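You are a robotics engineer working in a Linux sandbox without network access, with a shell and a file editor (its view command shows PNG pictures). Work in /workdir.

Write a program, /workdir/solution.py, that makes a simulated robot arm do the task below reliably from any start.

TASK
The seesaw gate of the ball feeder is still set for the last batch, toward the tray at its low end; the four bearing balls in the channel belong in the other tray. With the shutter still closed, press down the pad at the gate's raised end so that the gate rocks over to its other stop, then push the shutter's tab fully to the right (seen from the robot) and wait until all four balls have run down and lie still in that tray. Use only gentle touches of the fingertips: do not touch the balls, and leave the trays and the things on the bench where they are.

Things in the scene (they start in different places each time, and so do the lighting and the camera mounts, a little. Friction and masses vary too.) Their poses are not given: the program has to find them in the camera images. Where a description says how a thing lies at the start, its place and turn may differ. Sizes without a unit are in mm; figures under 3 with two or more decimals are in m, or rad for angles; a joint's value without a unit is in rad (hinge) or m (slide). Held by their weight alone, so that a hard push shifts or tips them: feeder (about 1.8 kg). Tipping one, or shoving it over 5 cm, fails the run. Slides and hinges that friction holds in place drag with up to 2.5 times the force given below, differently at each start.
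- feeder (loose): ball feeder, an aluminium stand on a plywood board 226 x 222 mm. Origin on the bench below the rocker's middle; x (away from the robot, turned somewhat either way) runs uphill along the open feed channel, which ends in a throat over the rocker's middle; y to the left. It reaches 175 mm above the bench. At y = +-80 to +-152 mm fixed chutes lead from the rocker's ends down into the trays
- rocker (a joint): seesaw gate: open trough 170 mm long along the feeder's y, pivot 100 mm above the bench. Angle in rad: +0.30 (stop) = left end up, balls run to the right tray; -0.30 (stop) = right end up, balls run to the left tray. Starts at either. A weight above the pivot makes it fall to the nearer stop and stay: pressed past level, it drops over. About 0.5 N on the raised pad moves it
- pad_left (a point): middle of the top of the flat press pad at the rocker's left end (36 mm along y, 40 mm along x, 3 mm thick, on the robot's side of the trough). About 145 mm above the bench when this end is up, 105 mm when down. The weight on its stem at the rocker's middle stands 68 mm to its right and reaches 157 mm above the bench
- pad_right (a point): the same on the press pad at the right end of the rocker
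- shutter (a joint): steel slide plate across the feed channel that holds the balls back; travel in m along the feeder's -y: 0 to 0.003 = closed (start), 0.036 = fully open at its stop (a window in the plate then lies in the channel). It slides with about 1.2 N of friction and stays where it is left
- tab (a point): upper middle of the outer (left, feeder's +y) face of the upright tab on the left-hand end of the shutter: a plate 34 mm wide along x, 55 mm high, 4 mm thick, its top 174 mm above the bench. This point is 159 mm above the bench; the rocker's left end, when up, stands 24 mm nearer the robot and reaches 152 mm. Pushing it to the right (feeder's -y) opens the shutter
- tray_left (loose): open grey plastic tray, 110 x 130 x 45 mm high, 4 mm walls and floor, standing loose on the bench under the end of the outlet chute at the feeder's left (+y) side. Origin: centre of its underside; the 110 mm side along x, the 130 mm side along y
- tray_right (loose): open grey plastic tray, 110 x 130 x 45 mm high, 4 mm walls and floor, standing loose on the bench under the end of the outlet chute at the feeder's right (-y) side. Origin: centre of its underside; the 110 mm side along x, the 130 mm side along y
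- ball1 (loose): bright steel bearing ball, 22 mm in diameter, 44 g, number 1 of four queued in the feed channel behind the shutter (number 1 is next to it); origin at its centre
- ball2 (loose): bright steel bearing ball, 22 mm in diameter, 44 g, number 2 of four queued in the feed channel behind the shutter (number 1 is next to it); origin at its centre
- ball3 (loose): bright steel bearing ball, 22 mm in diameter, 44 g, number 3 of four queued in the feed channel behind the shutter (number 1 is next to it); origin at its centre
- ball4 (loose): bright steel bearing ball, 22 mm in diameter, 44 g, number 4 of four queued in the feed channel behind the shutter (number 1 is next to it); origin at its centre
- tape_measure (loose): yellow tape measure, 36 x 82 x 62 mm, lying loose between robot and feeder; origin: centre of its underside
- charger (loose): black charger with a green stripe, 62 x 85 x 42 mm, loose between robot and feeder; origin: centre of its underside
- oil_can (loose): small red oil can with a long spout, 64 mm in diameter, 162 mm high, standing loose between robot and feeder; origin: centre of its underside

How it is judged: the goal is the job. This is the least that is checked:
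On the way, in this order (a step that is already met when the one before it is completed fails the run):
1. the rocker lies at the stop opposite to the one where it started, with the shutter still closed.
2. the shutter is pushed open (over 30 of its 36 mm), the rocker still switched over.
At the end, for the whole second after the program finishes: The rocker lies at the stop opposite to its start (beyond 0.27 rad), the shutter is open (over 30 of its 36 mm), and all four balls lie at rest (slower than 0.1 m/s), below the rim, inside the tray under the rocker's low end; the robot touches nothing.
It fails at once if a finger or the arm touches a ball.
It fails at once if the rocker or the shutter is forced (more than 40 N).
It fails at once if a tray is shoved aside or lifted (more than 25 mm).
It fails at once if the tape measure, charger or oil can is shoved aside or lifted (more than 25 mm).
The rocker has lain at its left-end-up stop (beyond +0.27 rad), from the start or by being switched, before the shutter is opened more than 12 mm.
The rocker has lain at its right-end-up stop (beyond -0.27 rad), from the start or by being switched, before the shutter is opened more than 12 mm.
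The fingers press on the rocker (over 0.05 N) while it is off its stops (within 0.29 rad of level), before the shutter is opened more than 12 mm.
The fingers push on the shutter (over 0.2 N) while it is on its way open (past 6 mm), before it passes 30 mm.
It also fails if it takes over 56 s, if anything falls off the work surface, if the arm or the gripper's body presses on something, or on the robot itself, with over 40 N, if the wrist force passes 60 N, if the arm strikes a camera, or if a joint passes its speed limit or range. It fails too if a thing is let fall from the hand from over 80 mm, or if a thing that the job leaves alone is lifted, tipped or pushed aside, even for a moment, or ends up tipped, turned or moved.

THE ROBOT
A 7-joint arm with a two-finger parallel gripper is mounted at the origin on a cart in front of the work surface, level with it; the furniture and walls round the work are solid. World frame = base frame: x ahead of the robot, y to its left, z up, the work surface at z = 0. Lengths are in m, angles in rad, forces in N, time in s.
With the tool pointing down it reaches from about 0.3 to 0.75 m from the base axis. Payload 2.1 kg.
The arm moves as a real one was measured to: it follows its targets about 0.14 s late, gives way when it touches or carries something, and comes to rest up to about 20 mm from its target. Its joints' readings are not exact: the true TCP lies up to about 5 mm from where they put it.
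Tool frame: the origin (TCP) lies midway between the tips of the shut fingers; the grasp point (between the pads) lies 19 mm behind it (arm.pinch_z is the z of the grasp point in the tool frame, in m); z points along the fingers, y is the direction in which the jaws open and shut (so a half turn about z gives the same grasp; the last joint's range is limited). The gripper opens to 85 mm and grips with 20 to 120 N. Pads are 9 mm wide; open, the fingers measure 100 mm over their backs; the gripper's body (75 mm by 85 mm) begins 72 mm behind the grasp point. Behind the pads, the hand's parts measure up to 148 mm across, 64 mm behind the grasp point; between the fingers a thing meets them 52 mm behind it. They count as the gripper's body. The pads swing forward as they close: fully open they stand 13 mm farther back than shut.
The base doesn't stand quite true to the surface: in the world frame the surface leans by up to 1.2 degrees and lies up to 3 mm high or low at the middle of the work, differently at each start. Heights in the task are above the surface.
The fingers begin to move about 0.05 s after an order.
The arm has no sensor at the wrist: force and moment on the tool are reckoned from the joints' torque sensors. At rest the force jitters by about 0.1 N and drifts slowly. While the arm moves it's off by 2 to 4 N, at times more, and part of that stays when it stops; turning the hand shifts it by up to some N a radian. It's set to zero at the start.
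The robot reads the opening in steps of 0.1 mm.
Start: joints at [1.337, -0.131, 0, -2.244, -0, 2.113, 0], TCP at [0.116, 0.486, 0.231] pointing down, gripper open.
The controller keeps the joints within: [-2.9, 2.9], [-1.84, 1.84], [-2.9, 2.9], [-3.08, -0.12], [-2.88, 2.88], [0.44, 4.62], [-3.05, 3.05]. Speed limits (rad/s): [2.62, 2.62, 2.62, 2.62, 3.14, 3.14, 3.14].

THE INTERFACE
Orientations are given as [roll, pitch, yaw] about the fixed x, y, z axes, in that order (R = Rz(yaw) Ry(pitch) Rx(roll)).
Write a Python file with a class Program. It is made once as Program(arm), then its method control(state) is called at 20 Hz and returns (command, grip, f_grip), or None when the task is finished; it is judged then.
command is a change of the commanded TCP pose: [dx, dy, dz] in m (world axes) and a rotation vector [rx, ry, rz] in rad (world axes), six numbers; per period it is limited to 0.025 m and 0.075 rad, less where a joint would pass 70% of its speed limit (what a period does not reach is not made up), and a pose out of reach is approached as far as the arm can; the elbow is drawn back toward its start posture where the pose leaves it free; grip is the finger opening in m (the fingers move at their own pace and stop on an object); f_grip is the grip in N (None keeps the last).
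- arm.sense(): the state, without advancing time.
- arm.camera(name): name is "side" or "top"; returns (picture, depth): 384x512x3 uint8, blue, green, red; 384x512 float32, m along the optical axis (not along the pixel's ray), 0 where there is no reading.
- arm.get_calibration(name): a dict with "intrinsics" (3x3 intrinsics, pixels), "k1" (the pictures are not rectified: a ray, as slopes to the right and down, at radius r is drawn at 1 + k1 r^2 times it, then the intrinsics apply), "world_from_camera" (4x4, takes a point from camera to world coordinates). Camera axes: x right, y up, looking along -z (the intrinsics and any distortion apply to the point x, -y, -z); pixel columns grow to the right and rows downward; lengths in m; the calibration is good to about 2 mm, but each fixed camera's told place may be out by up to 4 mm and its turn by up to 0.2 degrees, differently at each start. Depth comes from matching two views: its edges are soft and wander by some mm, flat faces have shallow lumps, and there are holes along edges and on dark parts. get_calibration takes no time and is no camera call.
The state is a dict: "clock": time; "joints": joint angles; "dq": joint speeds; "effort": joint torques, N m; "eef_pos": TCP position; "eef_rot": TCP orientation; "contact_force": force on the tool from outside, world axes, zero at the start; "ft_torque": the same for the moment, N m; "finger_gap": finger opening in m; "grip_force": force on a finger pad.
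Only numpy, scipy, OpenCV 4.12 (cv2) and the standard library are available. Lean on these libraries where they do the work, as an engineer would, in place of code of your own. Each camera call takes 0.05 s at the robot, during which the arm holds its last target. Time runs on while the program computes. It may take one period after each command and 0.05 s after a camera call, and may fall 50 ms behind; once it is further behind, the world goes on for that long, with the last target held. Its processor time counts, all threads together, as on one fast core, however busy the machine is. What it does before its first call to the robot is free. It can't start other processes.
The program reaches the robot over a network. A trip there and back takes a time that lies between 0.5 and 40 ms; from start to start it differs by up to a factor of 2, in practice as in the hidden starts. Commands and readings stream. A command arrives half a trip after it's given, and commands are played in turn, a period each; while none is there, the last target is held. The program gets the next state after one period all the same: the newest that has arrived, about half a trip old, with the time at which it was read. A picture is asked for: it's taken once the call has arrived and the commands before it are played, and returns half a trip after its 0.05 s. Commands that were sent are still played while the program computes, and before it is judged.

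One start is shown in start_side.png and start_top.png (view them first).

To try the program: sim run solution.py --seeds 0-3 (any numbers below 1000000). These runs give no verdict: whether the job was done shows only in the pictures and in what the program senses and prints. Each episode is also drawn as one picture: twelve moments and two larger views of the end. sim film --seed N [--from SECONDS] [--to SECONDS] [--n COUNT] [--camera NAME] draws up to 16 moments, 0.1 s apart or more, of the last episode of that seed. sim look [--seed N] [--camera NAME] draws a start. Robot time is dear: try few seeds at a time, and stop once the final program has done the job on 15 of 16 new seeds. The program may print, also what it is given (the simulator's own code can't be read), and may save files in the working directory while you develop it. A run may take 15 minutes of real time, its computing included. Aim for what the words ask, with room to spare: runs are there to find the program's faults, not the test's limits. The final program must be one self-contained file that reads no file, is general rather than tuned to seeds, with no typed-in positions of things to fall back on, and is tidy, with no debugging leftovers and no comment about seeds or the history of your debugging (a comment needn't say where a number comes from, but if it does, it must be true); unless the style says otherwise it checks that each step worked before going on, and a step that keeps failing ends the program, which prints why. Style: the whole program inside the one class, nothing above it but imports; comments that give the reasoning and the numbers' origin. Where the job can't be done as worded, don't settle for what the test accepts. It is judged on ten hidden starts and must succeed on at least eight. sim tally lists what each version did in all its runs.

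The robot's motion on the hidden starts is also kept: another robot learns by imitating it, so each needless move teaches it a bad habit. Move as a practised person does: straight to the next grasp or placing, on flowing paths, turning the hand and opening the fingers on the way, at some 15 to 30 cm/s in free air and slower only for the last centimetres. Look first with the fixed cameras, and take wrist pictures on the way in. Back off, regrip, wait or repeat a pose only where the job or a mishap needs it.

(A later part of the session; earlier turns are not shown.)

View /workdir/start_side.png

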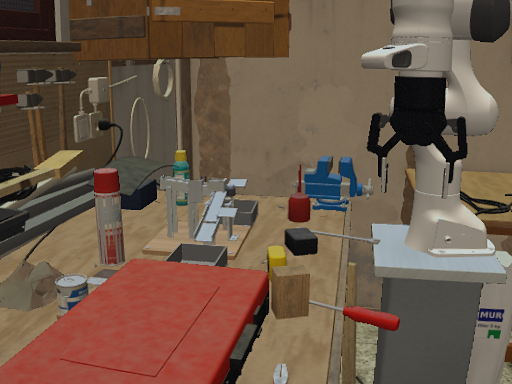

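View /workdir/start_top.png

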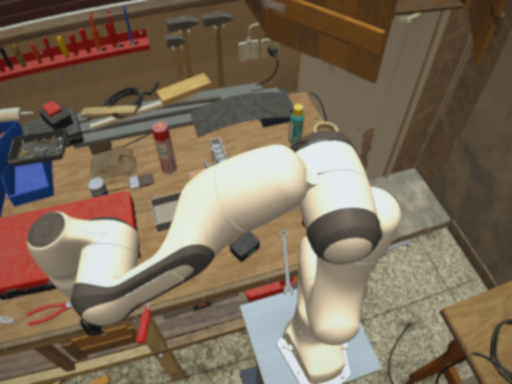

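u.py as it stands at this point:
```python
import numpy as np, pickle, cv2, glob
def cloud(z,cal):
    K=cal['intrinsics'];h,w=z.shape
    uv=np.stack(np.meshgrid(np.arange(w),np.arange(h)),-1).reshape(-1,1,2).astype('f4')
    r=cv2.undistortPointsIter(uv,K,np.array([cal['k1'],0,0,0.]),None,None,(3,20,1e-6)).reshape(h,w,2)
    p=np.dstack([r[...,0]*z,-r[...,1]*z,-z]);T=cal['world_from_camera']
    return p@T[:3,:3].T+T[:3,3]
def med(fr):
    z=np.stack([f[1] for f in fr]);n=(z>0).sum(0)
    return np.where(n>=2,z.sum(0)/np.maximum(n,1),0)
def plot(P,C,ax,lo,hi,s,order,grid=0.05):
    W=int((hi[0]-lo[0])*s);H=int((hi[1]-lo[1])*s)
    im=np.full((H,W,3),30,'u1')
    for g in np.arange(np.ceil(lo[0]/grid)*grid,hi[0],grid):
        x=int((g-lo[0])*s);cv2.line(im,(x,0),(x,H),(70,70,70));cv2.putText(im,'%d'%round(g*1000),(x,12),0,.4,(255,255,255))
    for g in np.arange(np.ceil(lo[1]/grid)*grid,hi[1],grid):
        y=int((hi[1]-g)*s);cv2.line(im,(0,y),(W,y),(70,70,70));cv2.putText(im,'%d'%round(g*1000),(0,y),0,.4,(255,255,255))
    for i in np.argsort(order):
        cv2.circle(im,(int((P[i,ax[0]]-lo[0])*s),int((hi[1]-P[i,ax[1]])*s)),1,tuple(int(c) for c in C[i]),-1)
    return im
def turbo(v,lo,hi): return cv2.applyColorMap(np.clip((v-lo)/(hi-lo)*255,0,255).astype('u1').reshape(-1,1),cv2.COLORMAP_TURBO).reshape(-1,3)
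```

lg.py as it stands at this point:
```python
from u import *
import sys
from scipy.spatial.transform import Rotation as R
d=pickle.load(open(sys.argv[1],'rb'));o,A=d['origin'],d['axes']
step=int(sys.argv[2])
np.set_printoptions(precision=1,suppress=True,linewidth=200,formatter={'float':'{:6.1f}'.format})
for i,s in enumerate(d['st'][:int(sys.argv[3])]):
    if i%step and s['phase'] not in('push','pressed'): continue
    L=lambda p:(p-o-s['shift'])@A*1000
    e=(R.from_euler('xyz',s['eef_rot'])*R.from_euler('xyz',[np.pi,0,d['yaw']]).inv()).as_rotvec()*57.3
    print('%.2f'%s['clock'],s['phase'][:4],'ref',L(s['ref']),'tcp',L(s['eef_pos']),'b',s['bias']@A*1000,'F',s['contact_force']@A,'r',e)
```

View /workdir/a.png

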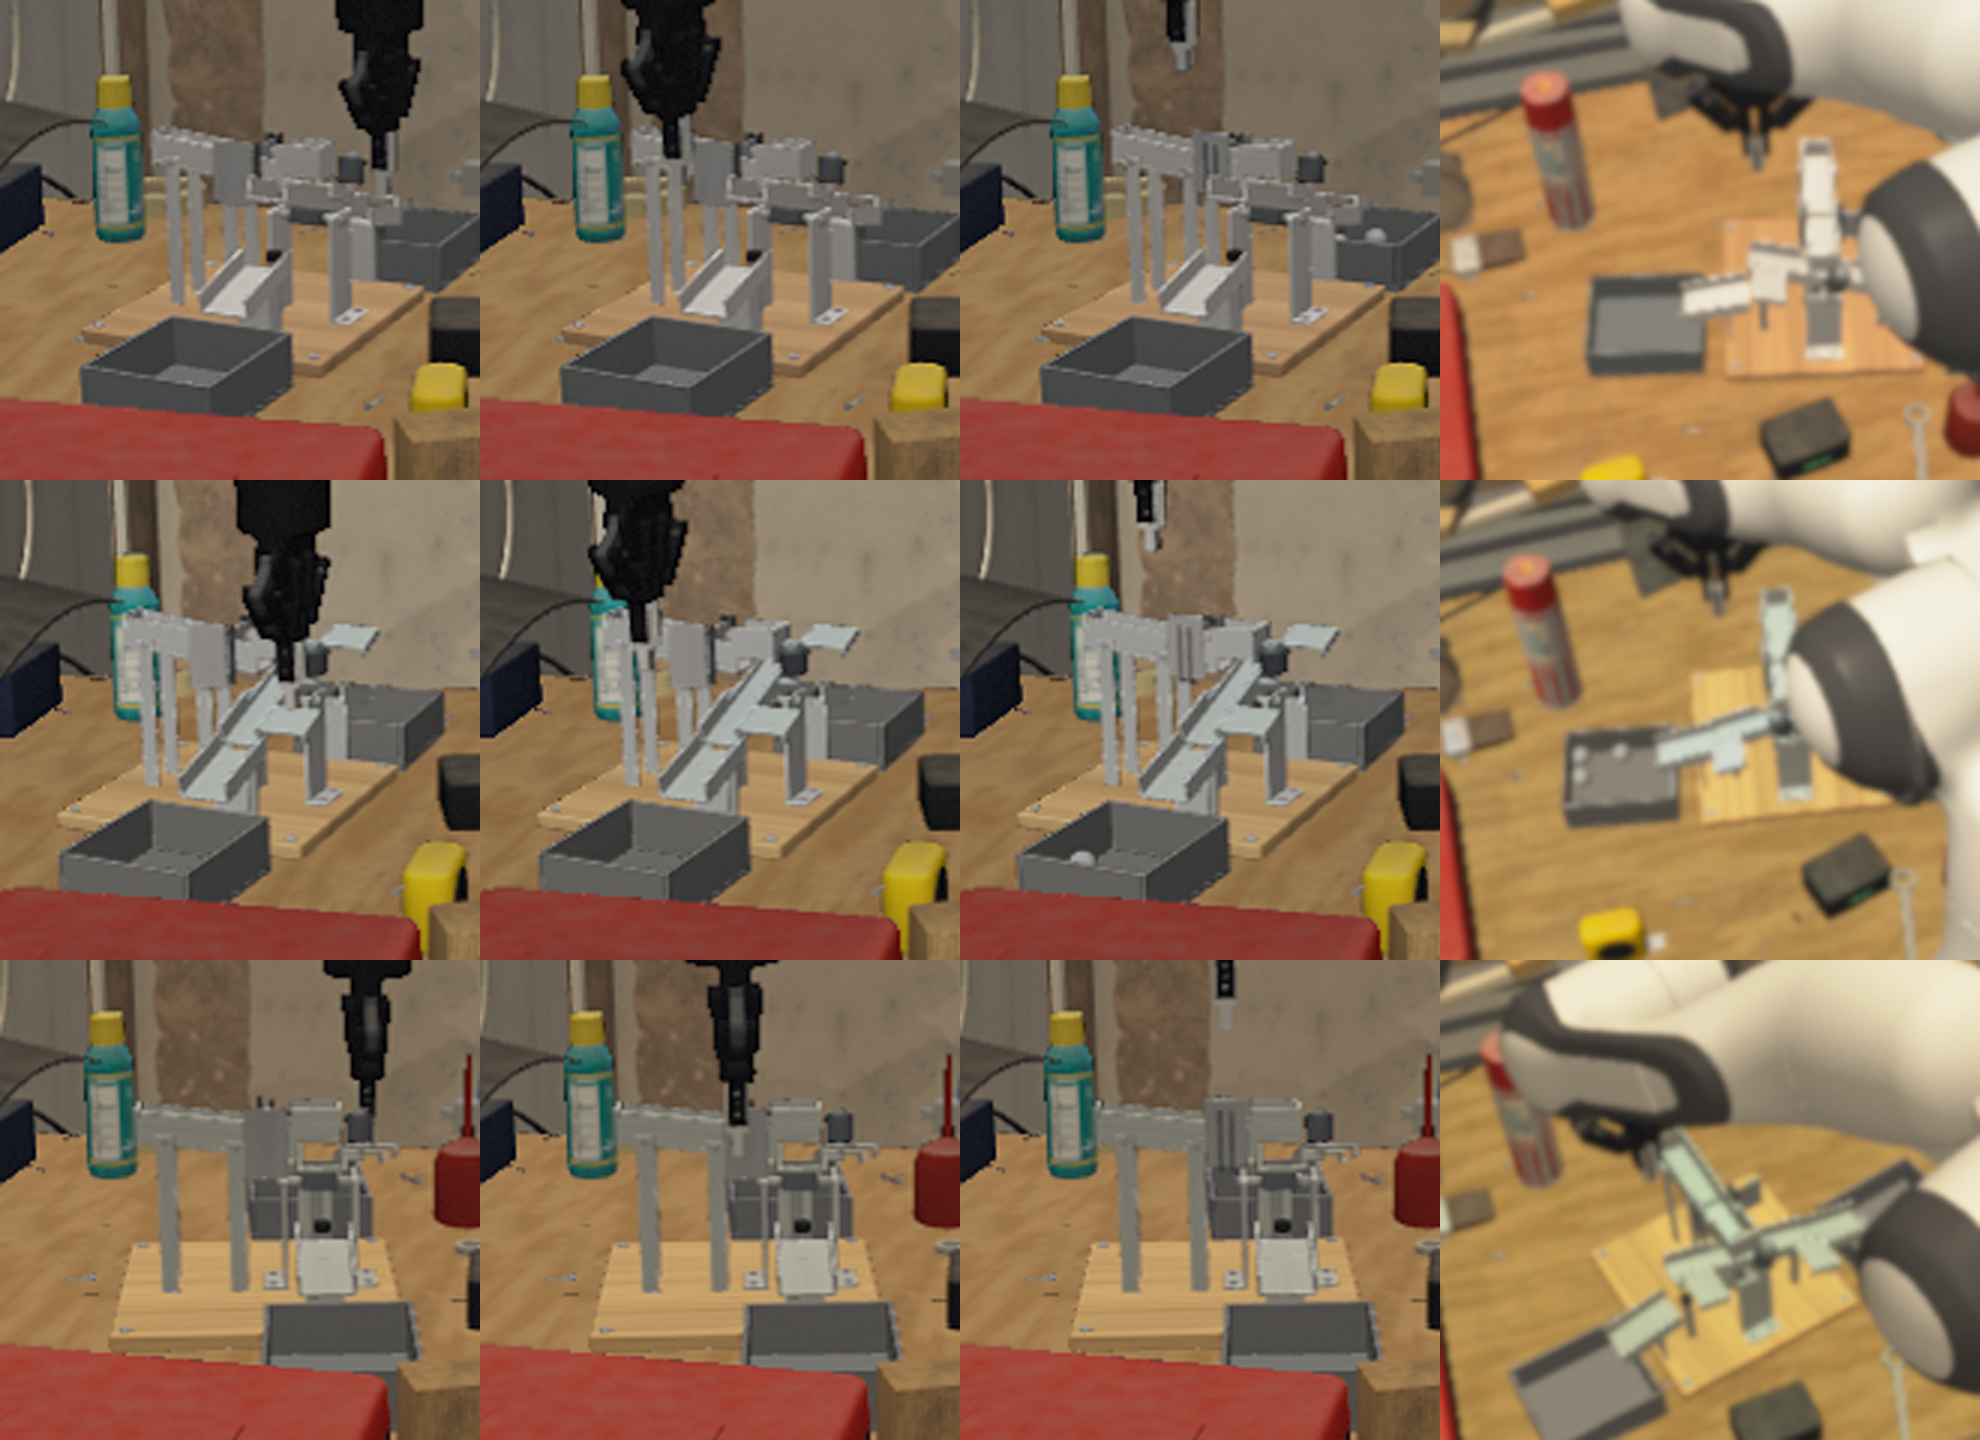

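```bash
cd /workdir; cat > kin.py <<'E'
import numpy as np
from scipy.spatial.transform import Rotation as R
DH=[(0,.333,0),(0,0,-1),(0,.316,1),(.0825,0,1),(-.0825,.384,-1),(0,0,1),(.088,0,1)]
def fk(q,L=0.107+0.17):
    T=np.eye(4);zs=[];ps=[]
    for (a,d,al),t in zip(DH,q):
        al=al*np.pi/2;c,s,ca,sa=np.cos(t),np.sin(t),np.cos(al),np.sin(al)
        T=T@np.array([[c,-s,0,a],[s*ca,c*ca,-sa,-d*sa],[s*sa,c*sa,ca,d*ca],[0,0,0,1]]);zs.append(T[:3,2]);ps.append(T[:3,3])
    p=T[:3,3]+L*T[:3,2];zs=np.array(zs)
    return p,T[:3,:3],np.r_[np.cross(zs,p-np.array(ps)).T,zs.T]
E
cat > idn.py <<'E'
from u import *
from kin import *
np.set_printoptions(precision=4,suppress=True,linewidth=200)
for f in sorted(glob.glob('d/run*')):
    d=pickle.load(open(f,'rb'));S=d['st']
    p,Rm,J=fk(S[0]['joints']);print(p-S[0]['eef_pos'],(R.from_matrix(Rm).inv()*R.from_euler('xyz',S[0]['eef_rot'])).as_rotvec())
    down=R.from_euler('xyz',[np.pi,0,d['yaw']])
    E=[];V=[];
    for i in range(55,len(S)-1):
        s=S[i]
        if s['clock']-S[i-3]['clock']>.17: continue
        p,Rm,J=fk(s['joints'])
        e=np.r_[S[i-1]['target']-s['eef_pos'],(down*R.from_euler('xyz',s['eef_rot']).inv()).as_rotvec()]
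        k=[0,1,3,4,5,6];E.append(np.linalg.solve(J[:,k],e));V.append(s['dq'][k])
    E=np.array(E);V=np.array(V)
    for j in range(6):
        m=abs(V[:,j])>.015
        if m.sum()<5: continue
        A=np.c_[V[m,j],np.sign(V[m,j]),np.ones(m.sum())];c=np.linalg.lstsq(A,E[m,j],rcond=None)[0]
        print(k[j]+1,m.sum(),c,np.std(A@c-E[m,j]).round(4),'stuck range',E[~m,j].min().round(4),E[~m,j].max().round(4))
    print(np.ptp([s['joints'] for s in S[55:]],axis=0))
E
python3 idn.py; for f in d/run_35076.pkl d/run_30461.pkl; do python3 lg.py $f 4 190 | awk 'NR>12' | grep -v push | cut -c1-150;  python3 lg.py $f 4 190 | grep push | tail -42| awk 'NR%2' | cut -c1-150; done
cat > sn2.py <<'E'
from u import *
rows=[]
for f in sorted(glob.glob('d/run*')):
    d=pickle.load(open(f,'rb'));o,A=d['origin'],d['axes']
    r=[];r2=[]
    for k in ('press','pre','pushed','w0','w2','w11'):
        im,z=d['snap'][k][2]
        P=(cloud(z,d['top_cal'])-o)@A
        c=turbo(P[...,2],0.1,.19).reshape(384,512,3);c[z==0]=0
        r.append(cv2.resize(im[130:210,200:280],None,fx=4,fy=4,interpolation=cv2.INTER_CUBIC));r2.append(cv2.resize(c[130:210,200:280],None,fx=4,fy=4,interpolation=0))
    rows+=[np.hstack(r),np.hstack(r2)]
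    for c,n in ((1,'side'),(2,'top')):
        P=(cloud(d['snap']['w11'][c][1],d[n+'_cal'])-o)@A
        m=(P[...,0]>-.07)&(P[...,0]<.15)&(abs(P[...,1])<.28)&(P[...,2]<.18)&(d['snap']['w11'][c][1]>0)
        g=[cv2.GaussianBlur(d['snap']['w%d'%i][c][0].mean(2),(3,3),0) for i in range(12)]
        print(f,n,[int(abs(g[i+1]-g[i])[m].max()) for i in range(11)])
    print([round(d['snap'][k][0]['clock'],2) for k in ['pushed']+['w%d'%i for i in range(12)]])
cv2.imwrite('a.png',np.vstack(rows))
E
python3 sn2.py
```

View /workdir/a.png

```text
[0.     0.     0.0214] [ 0. -0. -0.]
1 99 [-0.0375  0.0238  0.0115] 0.0151 stuck range -0.0308 0.0663
2 105 [ 0.1888  0.0161 -0.0136] 0.0292 stuck range -0.055 0.0159
4 116 [ 0.2014  0.0121 -0.0098] 0.0176 stuck range -0.0394 0.0239
5 49 [0.0981 0.0083 0.0083] 0.0049 stuck range -0.0016 0.0221
6 79 [ 0.1362  0.0256 -0.0118] 0.0155 stuck range -0.0393 0.0225
7 83 [ 0.1616  0.022  -0.0028] 0.008 stuck range -0.0357 0.0392
[0.2192 0.4815 0.4082 0.5299 0.159  0.3905 0.1735]
[0.     0.     0.0214] [ 0. -0. -0.]
1 108 [-0.1029  0.0071 -0.0071] 0.0089 stuck range -0.0028 0.0266
2 75 [ 0.1723  0.0195 -0.0089] 0.0342 stuck range -0.0471 0.0165
4 98 [ 0.2511  0.0051 -0.0124] 0.0152 stuck range -0.04 0.0263
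5 13 [-0.015   0.0149  0.017 ] 0.0094 stuck range -0.018 0.0386
6 62 [ 0.1143  0.03   -0.0137] 0.0168 stuck range -0.0444 0.0323
7 61 [ 0.1625  0.0203 -0.0017] 0.0046 stuck range -0.0301 0.0285
[0.3815 0.3298 0.3195 0.4198 0.0255 0.3728 0.1098]
[0.     0.     0.0214] [0. 0. 0.]
1 97 [0.0469 0.0208 0.0149] 0.0194 stuck range -0.024 0.0799
2 79 [ 0.1696  0.0199 -0.0127] 0.0279 stuck range -0.0635 0.0296
4 88 [ 0.1312  0.0167 -0.0013] 0.016 stuck range -0.0359 0.0236
5 42 [-0.0204  0.0109  0.0109] 0.0045 stuck range -0.0015 0.0196
6 68 [ 0.1351  0.0251 -0.0118] 0.0157 stuck range -0.0618 0.015
7 80 [ 0.1896  0.0196 -0.0038] 0.0093 stuck range -0.0333 0.0448
[0.1917 0.3498 0.4517 0.409  0.1361 0.3743 0.2551]
2.67 go ref [ -39.1  -61.0  193.2] tcp [ -51.5  -40.5  225.3] b [  11.5  -10.8   -1.1] F [  -2.4    2.0    0.4] r [   1.1   -0.6    2.4]
2.88 go ref [ -38.0  -64.0  165.1] tcp [ -35.9  -69.0  199.5] b [  11.2   -7.9   -4.0] F [  -2.5    1.3    1.6] r [  -0.0   -0.6    0.4]
3.08 go ref [ -38.0  -64.0  153.3] tcp [ -29.2  -74.2  165.9] b [   7.8   -3.2   -5.9] F [  -3.1    1.2    1.3] r [  -0.7    0.1   -0.2]
3.27 go ref [ -38.0  -64.0  143.4] tcp [ -30.3  -70.2  146.5] b [   3.7    0.6   -3.5] F [  -1.8    0.5    1.3] r [  -1.2    0.6   -0.1]
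3.48 go ref [ -38.0  -64.0  133.4] tcp [ -33.1  -66.7  140.6] b [   0.9    2.5   -1.3] F [  -1.0    1.1    2.8] r [  -1.2    0.5    0.0]
3.67 go ref [ -38.0  -64.0  123.4] tcp [ -36.3  -64.5  134.8] b [  -0.6    3.1   -1.3] F [  -1.6    1.0    0.7] r [  -1.0    0.3   -0.1]
3.88 go ref [ -38.0  -64.0  116.0] tcp [ -39.4  -62.6  127.0] b [  -0.4    2.7   -2.8] F [  -2.4    1.5    1.8] r [  -0.8    0.2   -0.2]
3.92 pres ref [ -38.0  -64.0  116.0] tcp [ -39.9  -62.5  124.6] b [  -0.2    2.5   -3.2] F [  -1.2    1.3    2.9] r [  -0.8    0.2   -0.2]
3.98 pres ref [ -38.0  -64.0  116.0] tcp [ -40.4  -62.4  122.0] b [   0.1    2.3   -3.7] F [  -2.9    1.3    1.5] r [  -0.8    0.2   -0.2]
4.03 pres ref [ -38.0  -64.0  116.0] tcp [ -40.7  -62.3  119.5] b [   0.5    2.1   -4.0] F [  -3.9    1.7    0.8] r [  -0.8    0.2   -0.2]
4.08 pres ref [ -38.0  -64.0  116.0] tcp [ -40.9  -62.4  117.4] b [   0.8    1.9   -4.2] F [  -2.3    3.1   -0.0] r [  -0.8    0.3   -0.2]
4.44 over ref [ -38.0  -64.0  125.9] tcp [ -40.7  -63.3  112.5] b [   2.1    1.5   -2.8] F [  -3.5    2.2    0.2] r [  -0.9    0.4   -0.2]
4.64 over ref [ -38.0  -64.0  155.6] tcp [ -37.9  -64.3  115.2] b [   2.9    1.4    0.6] F [  -4.2    1.2   -0.5] r [  -1.0    0.2   -0.2]
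4.84 over ref [ -36.6  -61.4  193.9] tcp [ -33.3  -65.3  136.8] b [   1.4    1.9    8.5] F [  -1.7    0.7   -1.6] r [  -1.1    0.6   -0.1]
5.04 over ref [ -25.9  -41.6  213.4] tcp [ -29.7  -63.2  184.1] b [  -1.8    2.5   15.6] F [  -2.0    2.2   -1.1] r [  -1.0    0.4    0.2]
5.24 over ref [  -7.3   -7.0  215.0] tcp [ -24.8  -46.1  222.9] b [  -3.6    4.2   14.2] F [  -3.5    0.1   -0.2] r [  -0.5   -0.5    0.9]
5.44 over ref [  11.6   28.0  215.0] tcp [ -15.3  -12.3  230.9] b [  -1.5    7.0    7.1] F [  -3.8   -1.3    1.2] r [  -0.4   -1.1    1.0]
5.64 over ref [  30.4   62.8  214.7] tcp [  -2.6   26.2  225.2] b [   4.7    8.4    1.0] F [  -3.9   -0.3    0.0] r [  -0.7   -0.6    1.1]
5.84 over ref [  42.1   84.4  199.8] tcp [  20.7   61.2  217.2] b [  10.4    9.1   -1.6] F [  -3.9    0.6    1.2] r [  -0.8   -0.5    1.1]
6.04 over ref [  44.0   88.0  172.4] tcp [  42.2   85.6  200.8] b [  12.2    9.2   -2.1] F [  -1.5    0.8    2.1] r [  -0.9   -0.4    1.2]
6.24 over ref [  44.0   88.0  157.8] tcp [  51.5   91.5  171.9] b [   9.7    7.9   -2.5] F [  -2.8    1.6    1.8] r [  -0.9    0.0    1.3]
6.44 over ref [  44.0   88.0  157.0] tcp [  53.6   92.0  153.2] b [   5.2    6.0   -1.1] F [  -1.7    2.2    1.2] r [  -1.0    0.5    1.3]
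6.64 over ref [  44.0   88.0  157.0] tcp [  52.2   91.7  150.5] b [   1.1    4.1    1.8] F [   0.2    1.5    1.2] r [  -1.1    0.6    1.3]
9.83 back ref [  44.0   33.0  159.4] tcp [  42.8   26.3  157.2] b [  -2.6   -8.5    5.4] F [  -3.2    7.9    1.0] r [  -0.7    0.5   -0.1]
10.03 back ref [  44.0   50.9  167.0] tcp [  42.8   26.9  157.2] b [  -2.0   -7.8    5.9] F [  -3.0    2.3    0.4] r [  -0.7    0.5   -0.0]
10.23 back ref [  44.0   56.4  186.2] tcp [  44.8   35.2  161.3] b [  -1.9   -1.3    8.0] F [  -2.9   -0.7   -2.3] r [  -0.6    0.1    0.7]
7.42 push ref [  44.0   74.2  157.0] tcp [  47.2   82.9  155.3] b [  -6.5    0.7    6.5] F [  -3.0    2.4   -0.1] r [  -1.0    0.3    0.4]
7.53 push ref [  44.0   71.3  157.0] tcp [  46.0   79.5  156.1] b [  -7.0    0.1    6.8] F [  -3.3    3.1    0.5] r [  -1.0    0.3    0.0]
7.62 push ref [  44.0   68.3  157.0] tcp [  45.0   76.0  156.8] b [  -7.3   -0.4    6.9] F [  -1.3    2.6   -1.1] r [  -1.0    0.3   -0.2]
7.72 push ref [  44.0   65.4  157.0] tcp [  44.1   72.4  157.3] b [  -7.4   -0.7    6.8] F [  -0.9    2.5    0.7] r [  -1.0    0.2   -0.3]
7.83 push ref [  44.0   62.4  157.0] tcp [  43.6   68.9  157.5] b [  -7.3   -0.9    6.7] F [  -2.1    2.8    0.7] r [  -1.0    0.2   -0.3]
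7.92 push ref [  44.0   59.4  157.0] tcp [  43.2   65.4  157.5] b [  -7.1   -0.9    6.6] F [  -2.8    2.0   -0.2] r [  -1.0    0.3   -0.3]
8.03 push ref [  44.0   56.5  157.0] tcp [  43.0   62.2  157.4] b [  -6.9   -0.9    6.5] F [  -1.4    1.7    0.5] r [  -1.0    0.3   -0.3]
8.12 push ref [  44.0   53.5  157.0] tcp [  43.0   60.5  157.3] b [  -6.7   -1.0    6.4] F [  -2.3    4.9    1.7] r [  -1.0    0.3   -0.3]
8.22 push ref [  44.0   50.6  157.0] tcp [  43.0   60.0  157.4] b [  -6.5   -1.7    6.3] F [  -2.0    6.0    1.3] r [  -1.0    0.3   -0.2]
8.32 push ref [  44.0   47.6  157.0] tcp [  43.0   58.5  157.4] b [  -6.2   -2.9    6.2] F [  -3.0    5.2    1.8] r [  -1.0    0.3   -0.1]
8.43 push ref [  44.0   44.7  157.0] tcp [  43.0   55.5  157.3] b [  -6.0   -4.1    6.1] F [  -4.4    5.9    0.5] r [  -1.0    0.3   -0.1]
8.53 push ref [  44.0   41.7  157.0] tcp [  43.0   51.3  157.3] b [  -5.8   -5.0    6.1] F [  -3.7    6.2    1.0] r [  -1.0    0.4   -0.1]
8.62 push ref [  44.0   38.8  157.0] tcp [  42.9   46.7  157.3] b [  -5.5   -5.6    6.0] F [  -4.3    6.7    2.0] r [  -1.0    0.4   -0.1]
8.72 push ref [  44.0   35.8  157.0] tcp [  42.9   42.4  157.4] b [  -5.2   -5.8    5.9] F [  -4.4    5.7    0.6] r [  -1.0    0.4   -0.1]
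8.82 push ref [  44.0   32.8  157.0] tcp [  42.8   38.5  157.3] b [  -4.9   -5.8    5.8] F [  -5.4    5.4    1.9] r [  -1.0    0.4   -0.2]
8.93 push ref [  44.0   29.9  157.0] tcp [  42.8   35.1  157.3] b [  -4.7   -5.7    5.8] F [  -4.7    5.4    1.8] r [  -1.0    0.4   -0.2]
9.03 push ref [  44.0   26.9  157.0] tcp [  42.8   32.2  157.2] b [  -4.4   -5.5    5.7] F [  -4.6    4.5    0.4] r [  -1.0    0.4   -0.2]
9.12 push ref [  44.0   24.2  157.0] tcp [  42.9   29.5  157.2] b [  -4.1   -5.4    5.6] F [  -5.1    4.1    1.7] r [  -0.9    0.4   -0.2]
9.22 push ref [  44.0   23.5  157.0] tcp [  42.8   27.1  157.2] b [  -3.8   -5.4    5.6] F [  -3.3    7.4    2.0] r [  -0.9    0.5   -0.2]
9.32 push ref [  44.0   23.5  157.0] tcp [  42.8   26.8  157.2] b [  -3.5   -5.9    5.6] F [  -2.9    8.0    1.3] r [  -0.8    0.5   -0.1]
9.43 push ref [  44.0   23.5  157.0] tcp [  42.8   26.7  157.2] b [  -3.3   -6.6    5.5] F [  -3.2    7.7    1.1] r [  -0.7    0.5   -0.1]
2.65 go ref [ -38.9   64.6  184.1] tcp [ -48.5   69.1  217.5] b [  16.4    3.1   -2.8] F [  -1.6   -1.0    1.6] r [  -0.2   -0.3    4.5]
2.85 go ref [ -38.0   64.0  161.0] tcp [ -28.7   61.4  188.6] b [  12.5    4.8   -4.6] F [  -2.1   -2.1    0.2] r [  -0.5   -0.1    1.6]
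3.05 go ref [ -38.0   64.0  150.8] tcp [ -24.9   63.3  158.4] b [   6.3    5.8   -5.0] F [  -1.1   -2.8    0.9] r [  -1.1    0.4    1.1]
3.25 go ref [ -38.0   64.0  140.8] tcp [ -28.8   66.8  144.6] b [   1.1    4.9   -2.1] F [   0.5   -2.1    2.0] r [  -1.2    0.5    1.3]
3.45 go ref [ -38.0   64.0  130.9] tcp [ -32.9   66.5  138.1] b [  -2.0    3.6   -0.2] F [   0.6   -0.8    1.3] r [  -1.2    0.5    1.3]
3.65 go ref [ -38.0   64.0  120.9] tcp [ -36.9   64.6  131.1] b [  -3.3    2.9    0.2] F [   0.1   -1.2    1.9] r [  -1.1    0.5    1.3]
3.85 pres ref [ -38.0   64.0  116.0] tcp [ -40.5   63.1  124.0] b [  -2.7    3.1   -0.8] F [  -0.6   -0.5    3.0] r [  -1.0    0.4    1.2]
3.90 pres ref [ -38.0   64.0  116.0] tcp [ -41.2   63.0  122.2] b [  -2.3    3.3   -1.2] F [  -0.3   -1.2    2.5] r [  -0.9    0.4    1.2]
3.95 pres ref [ -38.0   64.0  116.0] tcp [ -41.6   62.9  120.4] b [  -1.9    3.4   -1.7] F [  -0.9   -1.3    2.2] r [  -0.9    0.4    1.2]
4.00 pres ref [ -38.0   64.0  116.0] tcp [ -41.8   62.8  118.9] b [  -1.4    3.5   -2.0] F [  -0.0   -1.3    1.7] r [  -0.9    0.4    1.2]
4.05 over ref [ -38.0   64.0  116.8] tcp [ -41.8   62.8  117.7] b [  -1.0    3.7   -2.2] F [   0.8   -2.2    1.5] r [  -0.9    0.4    1.2]
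4.43 over ref [ -38.0   64.0  130.7] tcp [ -41.2   62.7  114.8] b [   0.6    4.3   -1.5] F [   0.1   -1.1    3.3] r [  -1.0    0.4    1.1]
4.63 over ref [ -38.0   64.0  163.4] tcp [ -37.5   64.5  118.6] b [   1.3    4.5    2.1] F [  -1.3   -1.6   -0.9] r [  -0.8    0.1    1.1]
4.83 over ref [ -32.9   65.5  198.9] tcp [ -33.3   67.8  143.6] b [  -0.3    3.3   10.8] F [  -0.9   -1.8   -2.5] r [  -0.5    0.3    1.0]
5.03 over ref [  -8.3   72.7  214.4] tcp [ -30.0   71.3  192.0] b [  -2.5    0.6   17.3] F [  -1.4   -1.7   -2.5] r [   0.2    0.2    0.8]
5.23 over ref [  26.7   82.9  212.2] tcp [ -16.7   73.1  229.2] b [  -0.8   -0.8   13.8] F [  -3.3   -2.0   -0.0] r [   0.6   -0.8    0.4]
5.43 over ref [  43.0   87.7  191.0] tcp [  10.8   75.9  235.9] b [   6.2    1.5    3.2] F [  -3.3   -1.6    2.3] r [   0.1   -1.5   -0.3]
5.63 over ref [  44.0   88.0  166.4] tcp [  36.0   80.9  205.7] b [  11.7    5.2   -5.9] F [  -1.3   -1.9    2.1] r [  -0.9   -0.5   -0.4]
5.83 over ref [  44.0   88.0  157.0] tcp [  48.8   86.3  161.0] b [  11.0    6.9   -7.0] F [  -1.0   -1.6    0.8] r [  -1.4    0.2   -0.3]
6.03 over ref [  44.0   88.0  157.0] tcp [  50.6   88.5  140.5] b [   8.0    6.9   -0.4] F [  -0.6   -1.0   -0.1] r [  -1.6    0.7   -0.1]
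6.23 over ref [  44.0   88.0  157.0] tcp [  53.7   91.2  145.1] b [   4.1    5.9    6.5] F [   0.1   -1.9   -0.9] r [  -1.3    0.2   -0.0]
9.10 back ref [  44.0   24.3  157.2] tcp [  43.8   25.5  156.6] b [  -0.4   -8.0    5.0] F [  -2.3    4.0    0.8] r [  -0.3    1.1   -0.4]
9.48 back ref [  44.0   37.7  160.6] tcp [  44.1   25.6  156.6] b [  -0.3   -8.9    5.2] F [  -1.8    1.8    0.3] r [  -0.2    1.0   -0.4]
9.68 back ref [  44.0   53.7  171.0] tcp [  43.9   28.1  157.1] b [  -0.3   -6.6    6.3] F [  -0.6   -2.2   -0.1] r [  -0.1    1.0   -0.2]
9.88 back ref [  44.0   56.9  193.1] tcp [  45.7   42.9  164.3] b [  -0.7   -0.9    8.8] F [  -1.4   -3.2   -3.7] r [   0.2    0.2    0.6]
10.08 back ref [  44.0   59.0  224.8] tcp [  46.5   55.4  185.7] b [  -1.8    1.4   12.4] F [  -0.9   -1.6   -4.0] r [   0.4    0.1    0.8]
10.28 back ref [  44.0   59.9  239.2] tcp [  46.7   60.2  221.7] b [  -3.1    1.1   15.2] F [  -1.2   -1.3   -1.7] r [   0.5   -0.0    0.8]
7.00 push ref [  44.0   74.2  157.0] tcp [  51.7   85.5  156.6] b [  -8.0   -0.5    8.2] F [  -0.6   -0.8    0.7] r [  -0.9   -0.1   -0.5]
7.10 push ref [  44.0   71.3  157.0] tcp [  49.0   80.7  156.9] b [  -9.4   -1.5    8.2] F [  -1.2   -0.9   -0.3] r [  -0.8    0.1   -0.6]
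7.20 push ref [  44.0   68.3  157.0] tcp [  46.1   75.9  157.4] b [ -10.0   -2.0    8.1] F [  -3.0    0.3    0.1] r [  -0.8    0.2   -0.6]
7.30 push ref [  44.0   65.4  157.0] tcp [  43.6   71.6  158.1] b [ -10.1   -2.2    7.9] F [  -0.9   -0.6   -0.1] r [  -0.7    0.4   -0.7]
7.40 push ref [  44.0   62.4  157.0] tcp [  41.7   67.9  158.6] b [  -9.6   -2.1    7.6] F [  -0.7    1.7   -0.3] r [  -0.7    0.5   -0.7]
7.50 push ref [  44.0   59.4  157.0] tcp [  40.5   64.6  158.7] b [  -8.9   -1.9    7.2] F [  -1.8    0.5   -0.9] r [  -0.6    0.6   -0.7]
7.60 push ref [  44.0   56.5  157.0] tcp [  40.0   61.6  158.6] b [  -7.9   -1.7    6.8] F [  -1.0   -0.1    0.3] r [  -0.6    0.6   -0.7]
7.70 push ref [  44.0   53.5  157.0] tcp [  40.1   59.5  158.4] b [  -7.0   -1.6    6.4] F [  -2.2    1.4   -0.9] r [  -0.6    0.7   -0.6]
7.80 push ref [  44.0   50.6  157.0] tcp [  40.0   59.4  158.4] b [  -6.0   -2.2    6.1] F [  -1.9    2.5   -1.1] r [  -0.5    0.7   -0.6]
7.90 push ref [  44.0   47.6  157.0] tcp [  40.1   58.7  158.4] b [  -5.1   -3.3    5.7] F [  -3.3    2.0    0.3] r [  -0.5    0.7   -0.5]
8.00 push ref [  44.0   44.7  157.0] tcp [  40.2   56.6  158.4] b [  -4.2   -4.7    5.4] F [  -2.7    2.1    1.5] r [  -0.5    0.7   -0.4]
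8.10 push ref [  44.0   41.7  157.0] tcp [  40.3   53.0  158.3] b [  -3.3   -6.0    5.1] F [  -3.6    2.9    2.6] r [  -0.5    0.8   -0.4]
8.20 push ref [  44.0   38.8  157.0] tcp [  40.8   48.4  158.1] b [  -2.5   -7.0    4.8] F [  -3.5    3.3    0.8] r [  -0.5    0.9   -0.4]
8.30 push ref [  44.0   35.8  157.0] tcp [  41.4   43.4  157.7] b [  -1.8   -7.6    4.6] F [  -4.0    3.7    0.6] r [  -0.4    1.0   -0.4]
8.40 push ref [  44.0   32.8  157.0] tcp [  42.2   38.9  157.4] b [  -1.3   -7.7    4.5] F [  -3.2    2.9    1.6] r [  -0.4    1.0   -0.5]
8.50 push ref [  44.0   29.9  157.0] tcp [  42.7   34.9  157.0] b [  -1.0   -7.5    4.5] F [  -2.2    1.7    1.2] r [  -0.4    1.1   -0.5]
8.60 push ref [  44.0   26.9  157.0] tcp [  43.2   31.6  156.8] b [  -0.8   -7.3    4.5] F [  -3.2    1.9    0.6] r [  -0.4    1.1   -0.5]
8.70 push ref [  44.0   24.2  157.0] tcp [  43.5   28.9  156.7] b [  -0.6   -7.0    4.6] F [  -3.9    2.0    0.9] r [  -0.4    1.2   -0.5]
8.80 push ref [  44.0   23.5  157.0] tcp [  43.6   26.4  156.6] b [  -0.5   -6.8    4.7] F [  -1.7    1.2    1.0] r [  -0.4    1.2   -0.5]
8.90 push ref [  44.0   23.5  157.0] tcp [  43.8   25.4  156.6] b [  -0.5   -7.0    4.8] F [  -2.4    4.4    1.8] r [  -0.3    1.2   -0.4]
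9.00 push ref [  44.0   23.5  157.0] tcp [  43.8   25.5  156.6] b [  -0.4   -7.5    4.9] F [  -2.1    3.9    0.9] r [  -0.3    1.1   -0.4]
d/run_10162.pkl side [17, 1, 1, 1, 1, 1, 1, 1, 1, 1, 1]
d/run_10162.pkl top [4, 0, 4, 7, 3, 5, 0, 2, 2, 3, 0]
[9.78, 11.04, 11.41, 11.78, 12.14, 12.51, 12.88, 13.24, 13.61, 13.97, 14.34, 14.71, 15.07]
d/run_30461.pkl side [17, 1, 1, 2, 2, 2, 1, 1, 1, 2, 1]
d/run_30461.pkl top [8, 12, 14, 9, 7, 4, 1, 4, 7, 5, 2]
[9.1, 10.38, 10.77, 11.14, 11.52, 11.89, 12.27, 12.64, 13.03, 13.41, 13.79, 14.18, 14.56]
d/run_35076.pkl side [1, 1, 1, 1, 1, 1, 1, 1, 1, 1, 1]
d/run_35076.pkl top [6, 18, 19, 18, 8, 3, 10, 8, 17, 10, 5]
[9.53, 10.78, 11.15, 11.52, 11.88, 12.24, 12.6, 12.96, 13.32, 13.68, 14.03, 14.39, 14.76]
```

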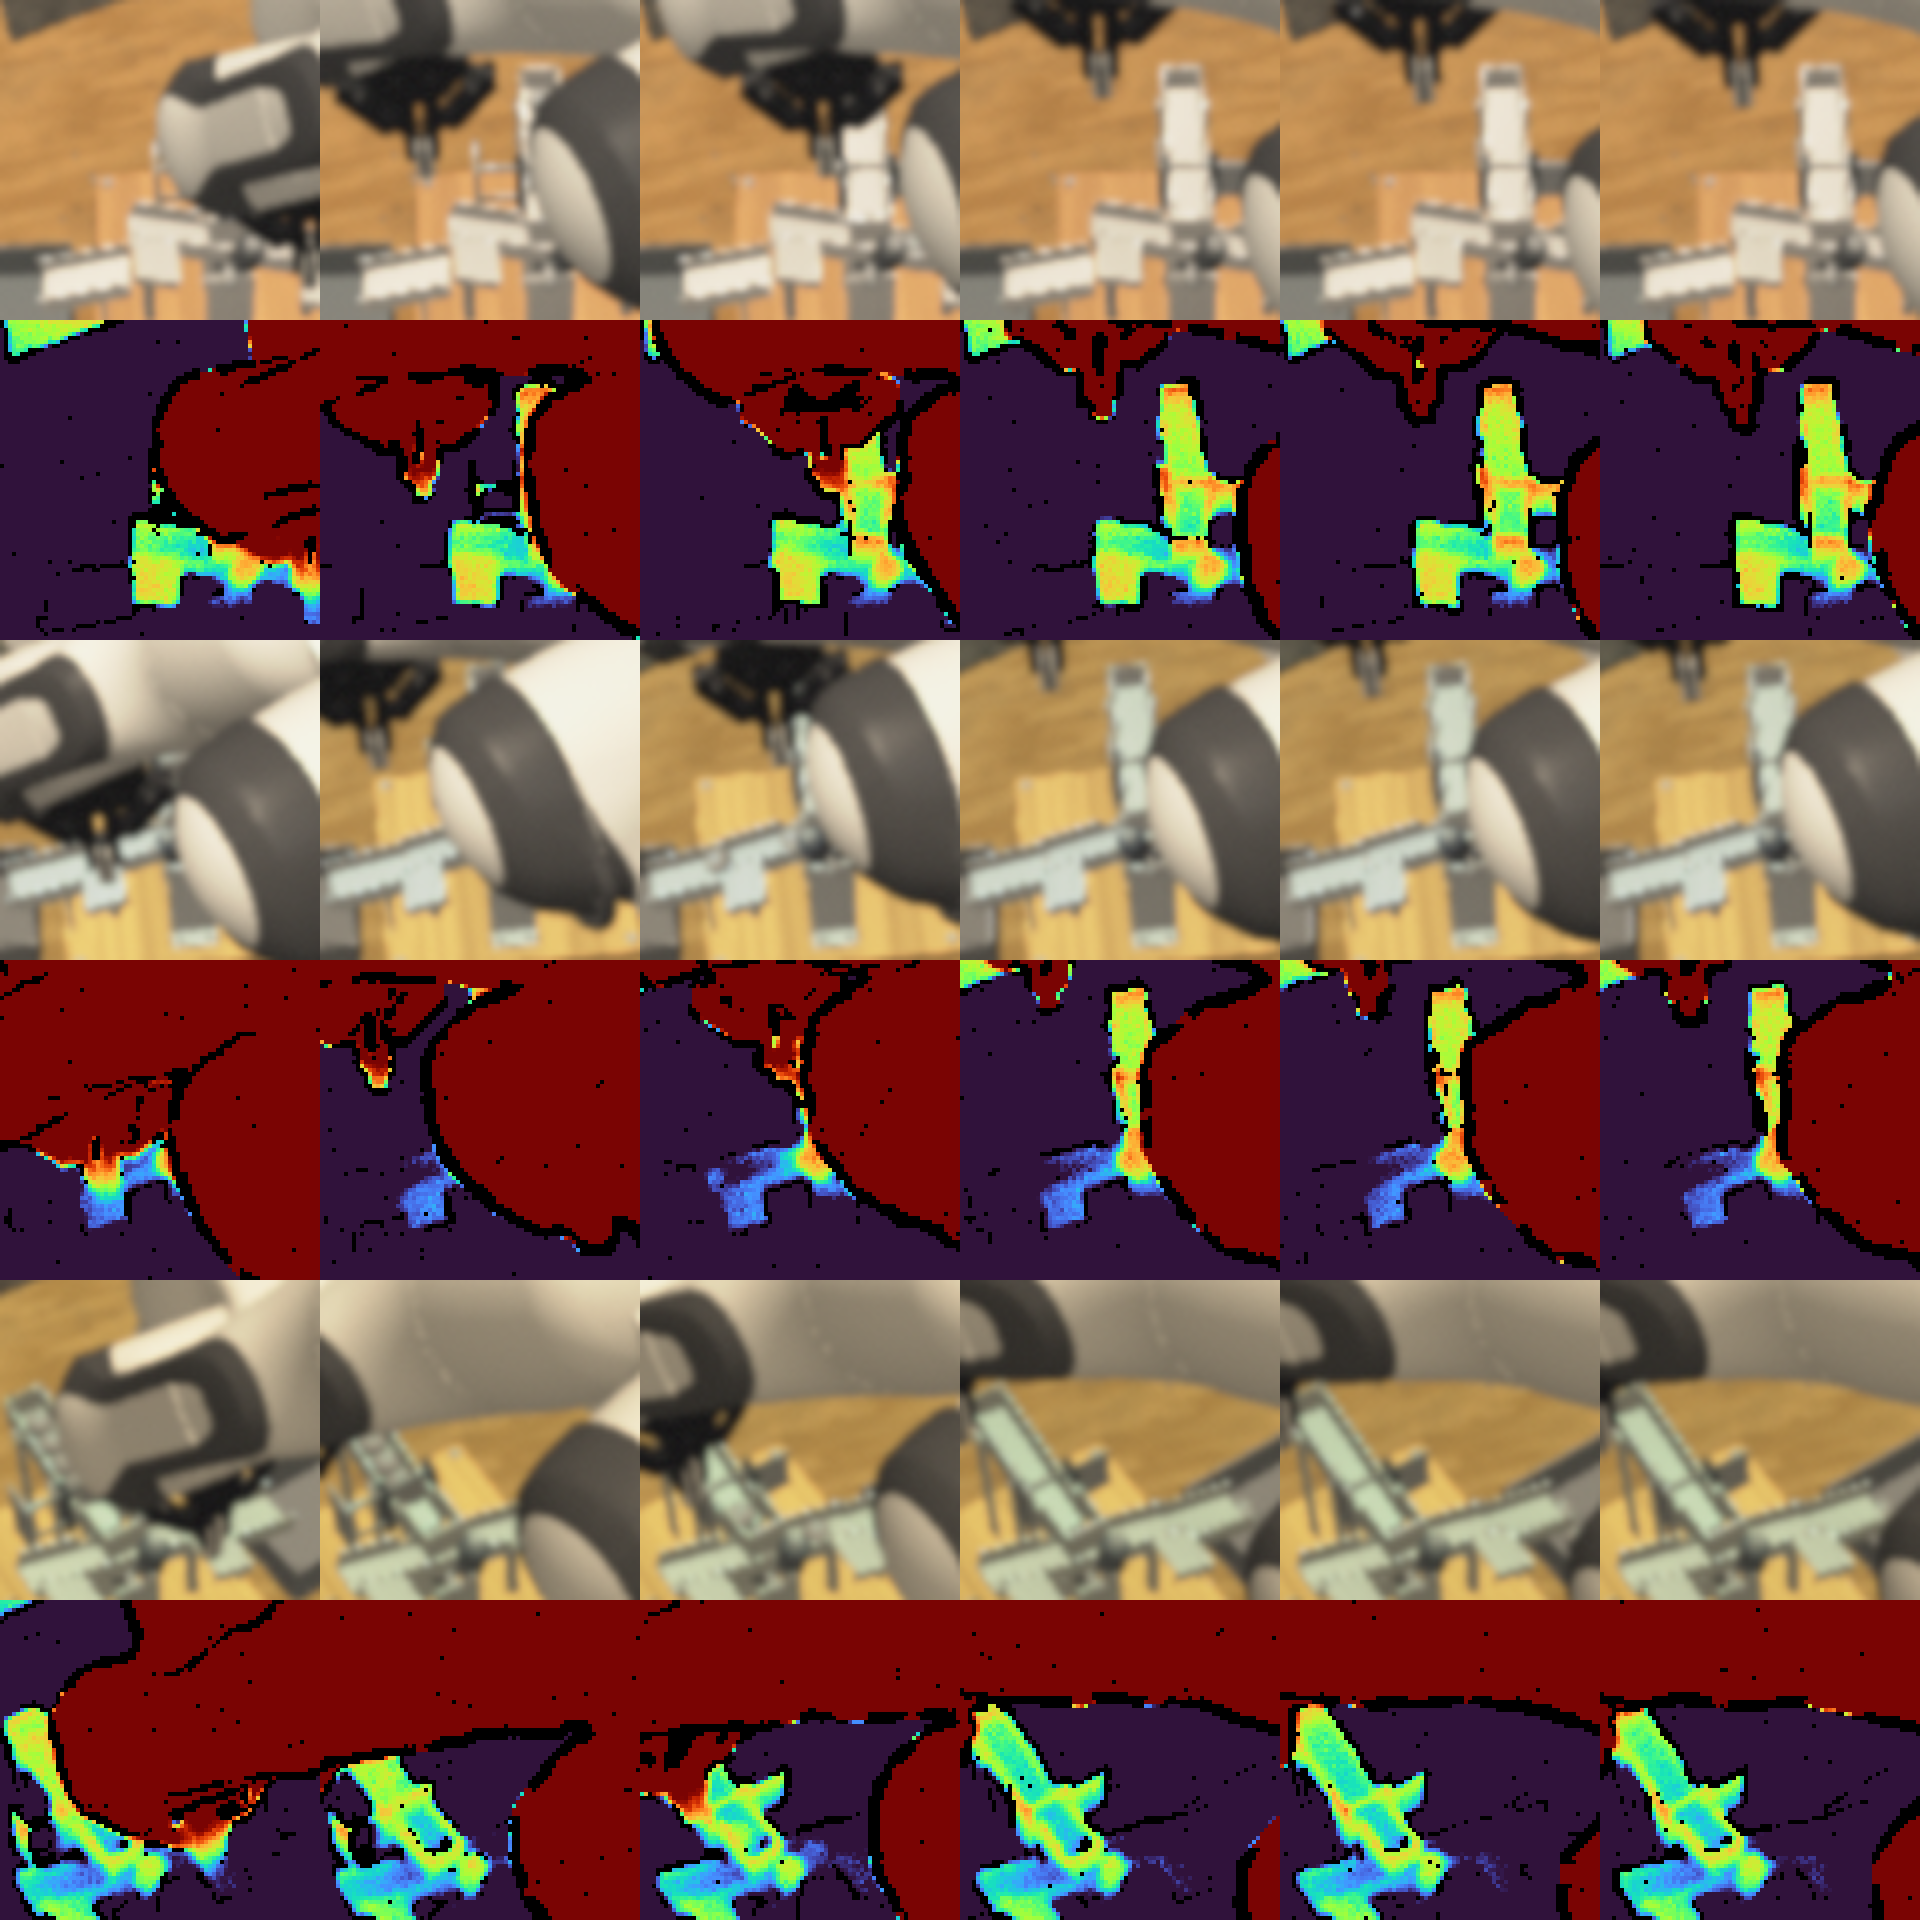

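```bash
cd /workdir; cat > sur.py <<'E'
from u import *
from kin import *
from scipy.optimize import least_squares
np.set_printoptions(precision=3,suppress=True,linewidth=200)
Q0=np.array([1.337,-.1315,0,-2.2448,0,2.1124,0]);L=.2984
KQ=np.array([40,30,50,25,35,25,10.]);DQ=np.array([4,6,5,5,3,2,1.])
class Plant:
    def __init__(s,p): s.p=p;s.q=Q0.copy();s.qc=Q0.copy();s.v=np.zeros(7);s.P,s.R,_=fk(Q0,L);s.R=R.from_matrix(s.R);s.f=np.zeros(3)
    def cmd(s,dx):
        s.P=s.P+dx[:3];s.R=R.from_rotvec(dx[3:])*s.R;s.old=s.qc.copy()
        for i in range(2):
            p,Rm,J=fk(s.qc,L);Ji=np.linalg.pinv(J)
            s.qc=s.qc+Ji@np.r_[s.P-p,(s.R*R.from_matrix(Rm).inv()).as_rotvec()]+(np.eye(7)-Ji@J)@(Q0-s.qc)*s.p[0]*(i==0)
    def adv(s,T=.05):
        p=s.p;h=.0125
        for k in range(max(1,round(T/.05))):
            _,_,J=fk(s.q,L)
            K=J.T@np.diag([p[1]*400]*3+[p[2]*15]*3)@J+np.diag(KQ)*p[3]
            D=J.T@np.diag([p[4]*37]*3+[p[5]*2]*3)@J+np.diag(DQ)*p[6]
            M=J.T@np.diag([p[7]]*3+[.02]*3)@J+np.diag([.5,.6,.4,.4,.1,.1,.08])*p[8]
            for i in range(4):
                qc=s.qc if k else s.old+(s.qc-s.old)*np.clip((i+1)/4+p[9],0,1)
                fr=p[10:17]/np.sqrt(s.v**2+.004**2)
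                for it in range(3):
                    v=np.linalg.solve(M/h+D+np.diag(fr),M@s.v/h+K@(qc-s.q)+J[:3].T@s.f+np.r_[0,p[17],0,p[18],0,0,0])
                    fr=p[10:17]/np.sqrt(v**2+.004**2)
                s.v=v;s.q=s.q+h*v
    def pos(s): return fk(s.q,L)[0]
if __name__=='__main__':
    D=[]
    for f in sorted(glob.glob('d/run*')):
        d=pickle.load(open(f,'rb'));S=d['st'];n=sum(s['phase']=='go' for s in S)
        a0=R.from_euler('xyz',S[0]['eef_rot']);spin=(R.from_euler('xyz',[np.pi,0,d['yaw']])*a0.inv()).as_rotvec()
        sh=np.r_[0,(1-np.cos(np.pi*np.minimum(np.arange(1,400)/n/.7,1)))/2];T=np.array([S[0]['eef_pos']]+[s['target'] for s in S])
        N=[i for i,s in enumerate(S) if s['phase']=='push'][15]
        D.append([(np.r_[T[i+1]-T[i],spin*(sh[i+1]-sh[i])],S[i+1]['clock']-S[i]['clock'] if i else .05,S[i+1]['eef_pos'],S[i+1]['joints']) for i in range(N)])
    def res(p):
        r=[]
        for d in D:
            P=Plant(p)
            for dx,T,x,q in d:
                P.cmd(dx);P.adv(T);r+=[(P.pos()-x)*1000,(P.q-q)*50]
        return np.concatenate(r)
    p=np.array([.01,1,1,1,1,1,1,3,1,-.3,1,1,1,1,.5,.5,.3,0.1,0.1])
    o=least_squares(res,p,bounds=([0]*9+[-1]+[0]*7+[-3,-3],20),x_scale=np.abs(p)+.01,diff_step=1e-3,max_nfev=18)
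    print(o.x,np.sqrt((o.fun.reshape(-1,10)**2).mean(0)));np.save('p.npy',o.x)
E
time OMP_NUM_THREADS=1 python3 sur.py
```

```text
[ 0.02   3.491 16.717  0.     6.005 19.903  0.006 20.     1.277 -1.     0.905  2.538  0.832  1.001  0.263  0.816  0.807  2.314 -1.824] [2.391 3.748 3.531 3.471 0.496 3.588 0.359 1.913 0.481 1.534]

real	2m22.315s
user	2m22.134s
sys	0m0.128s
```

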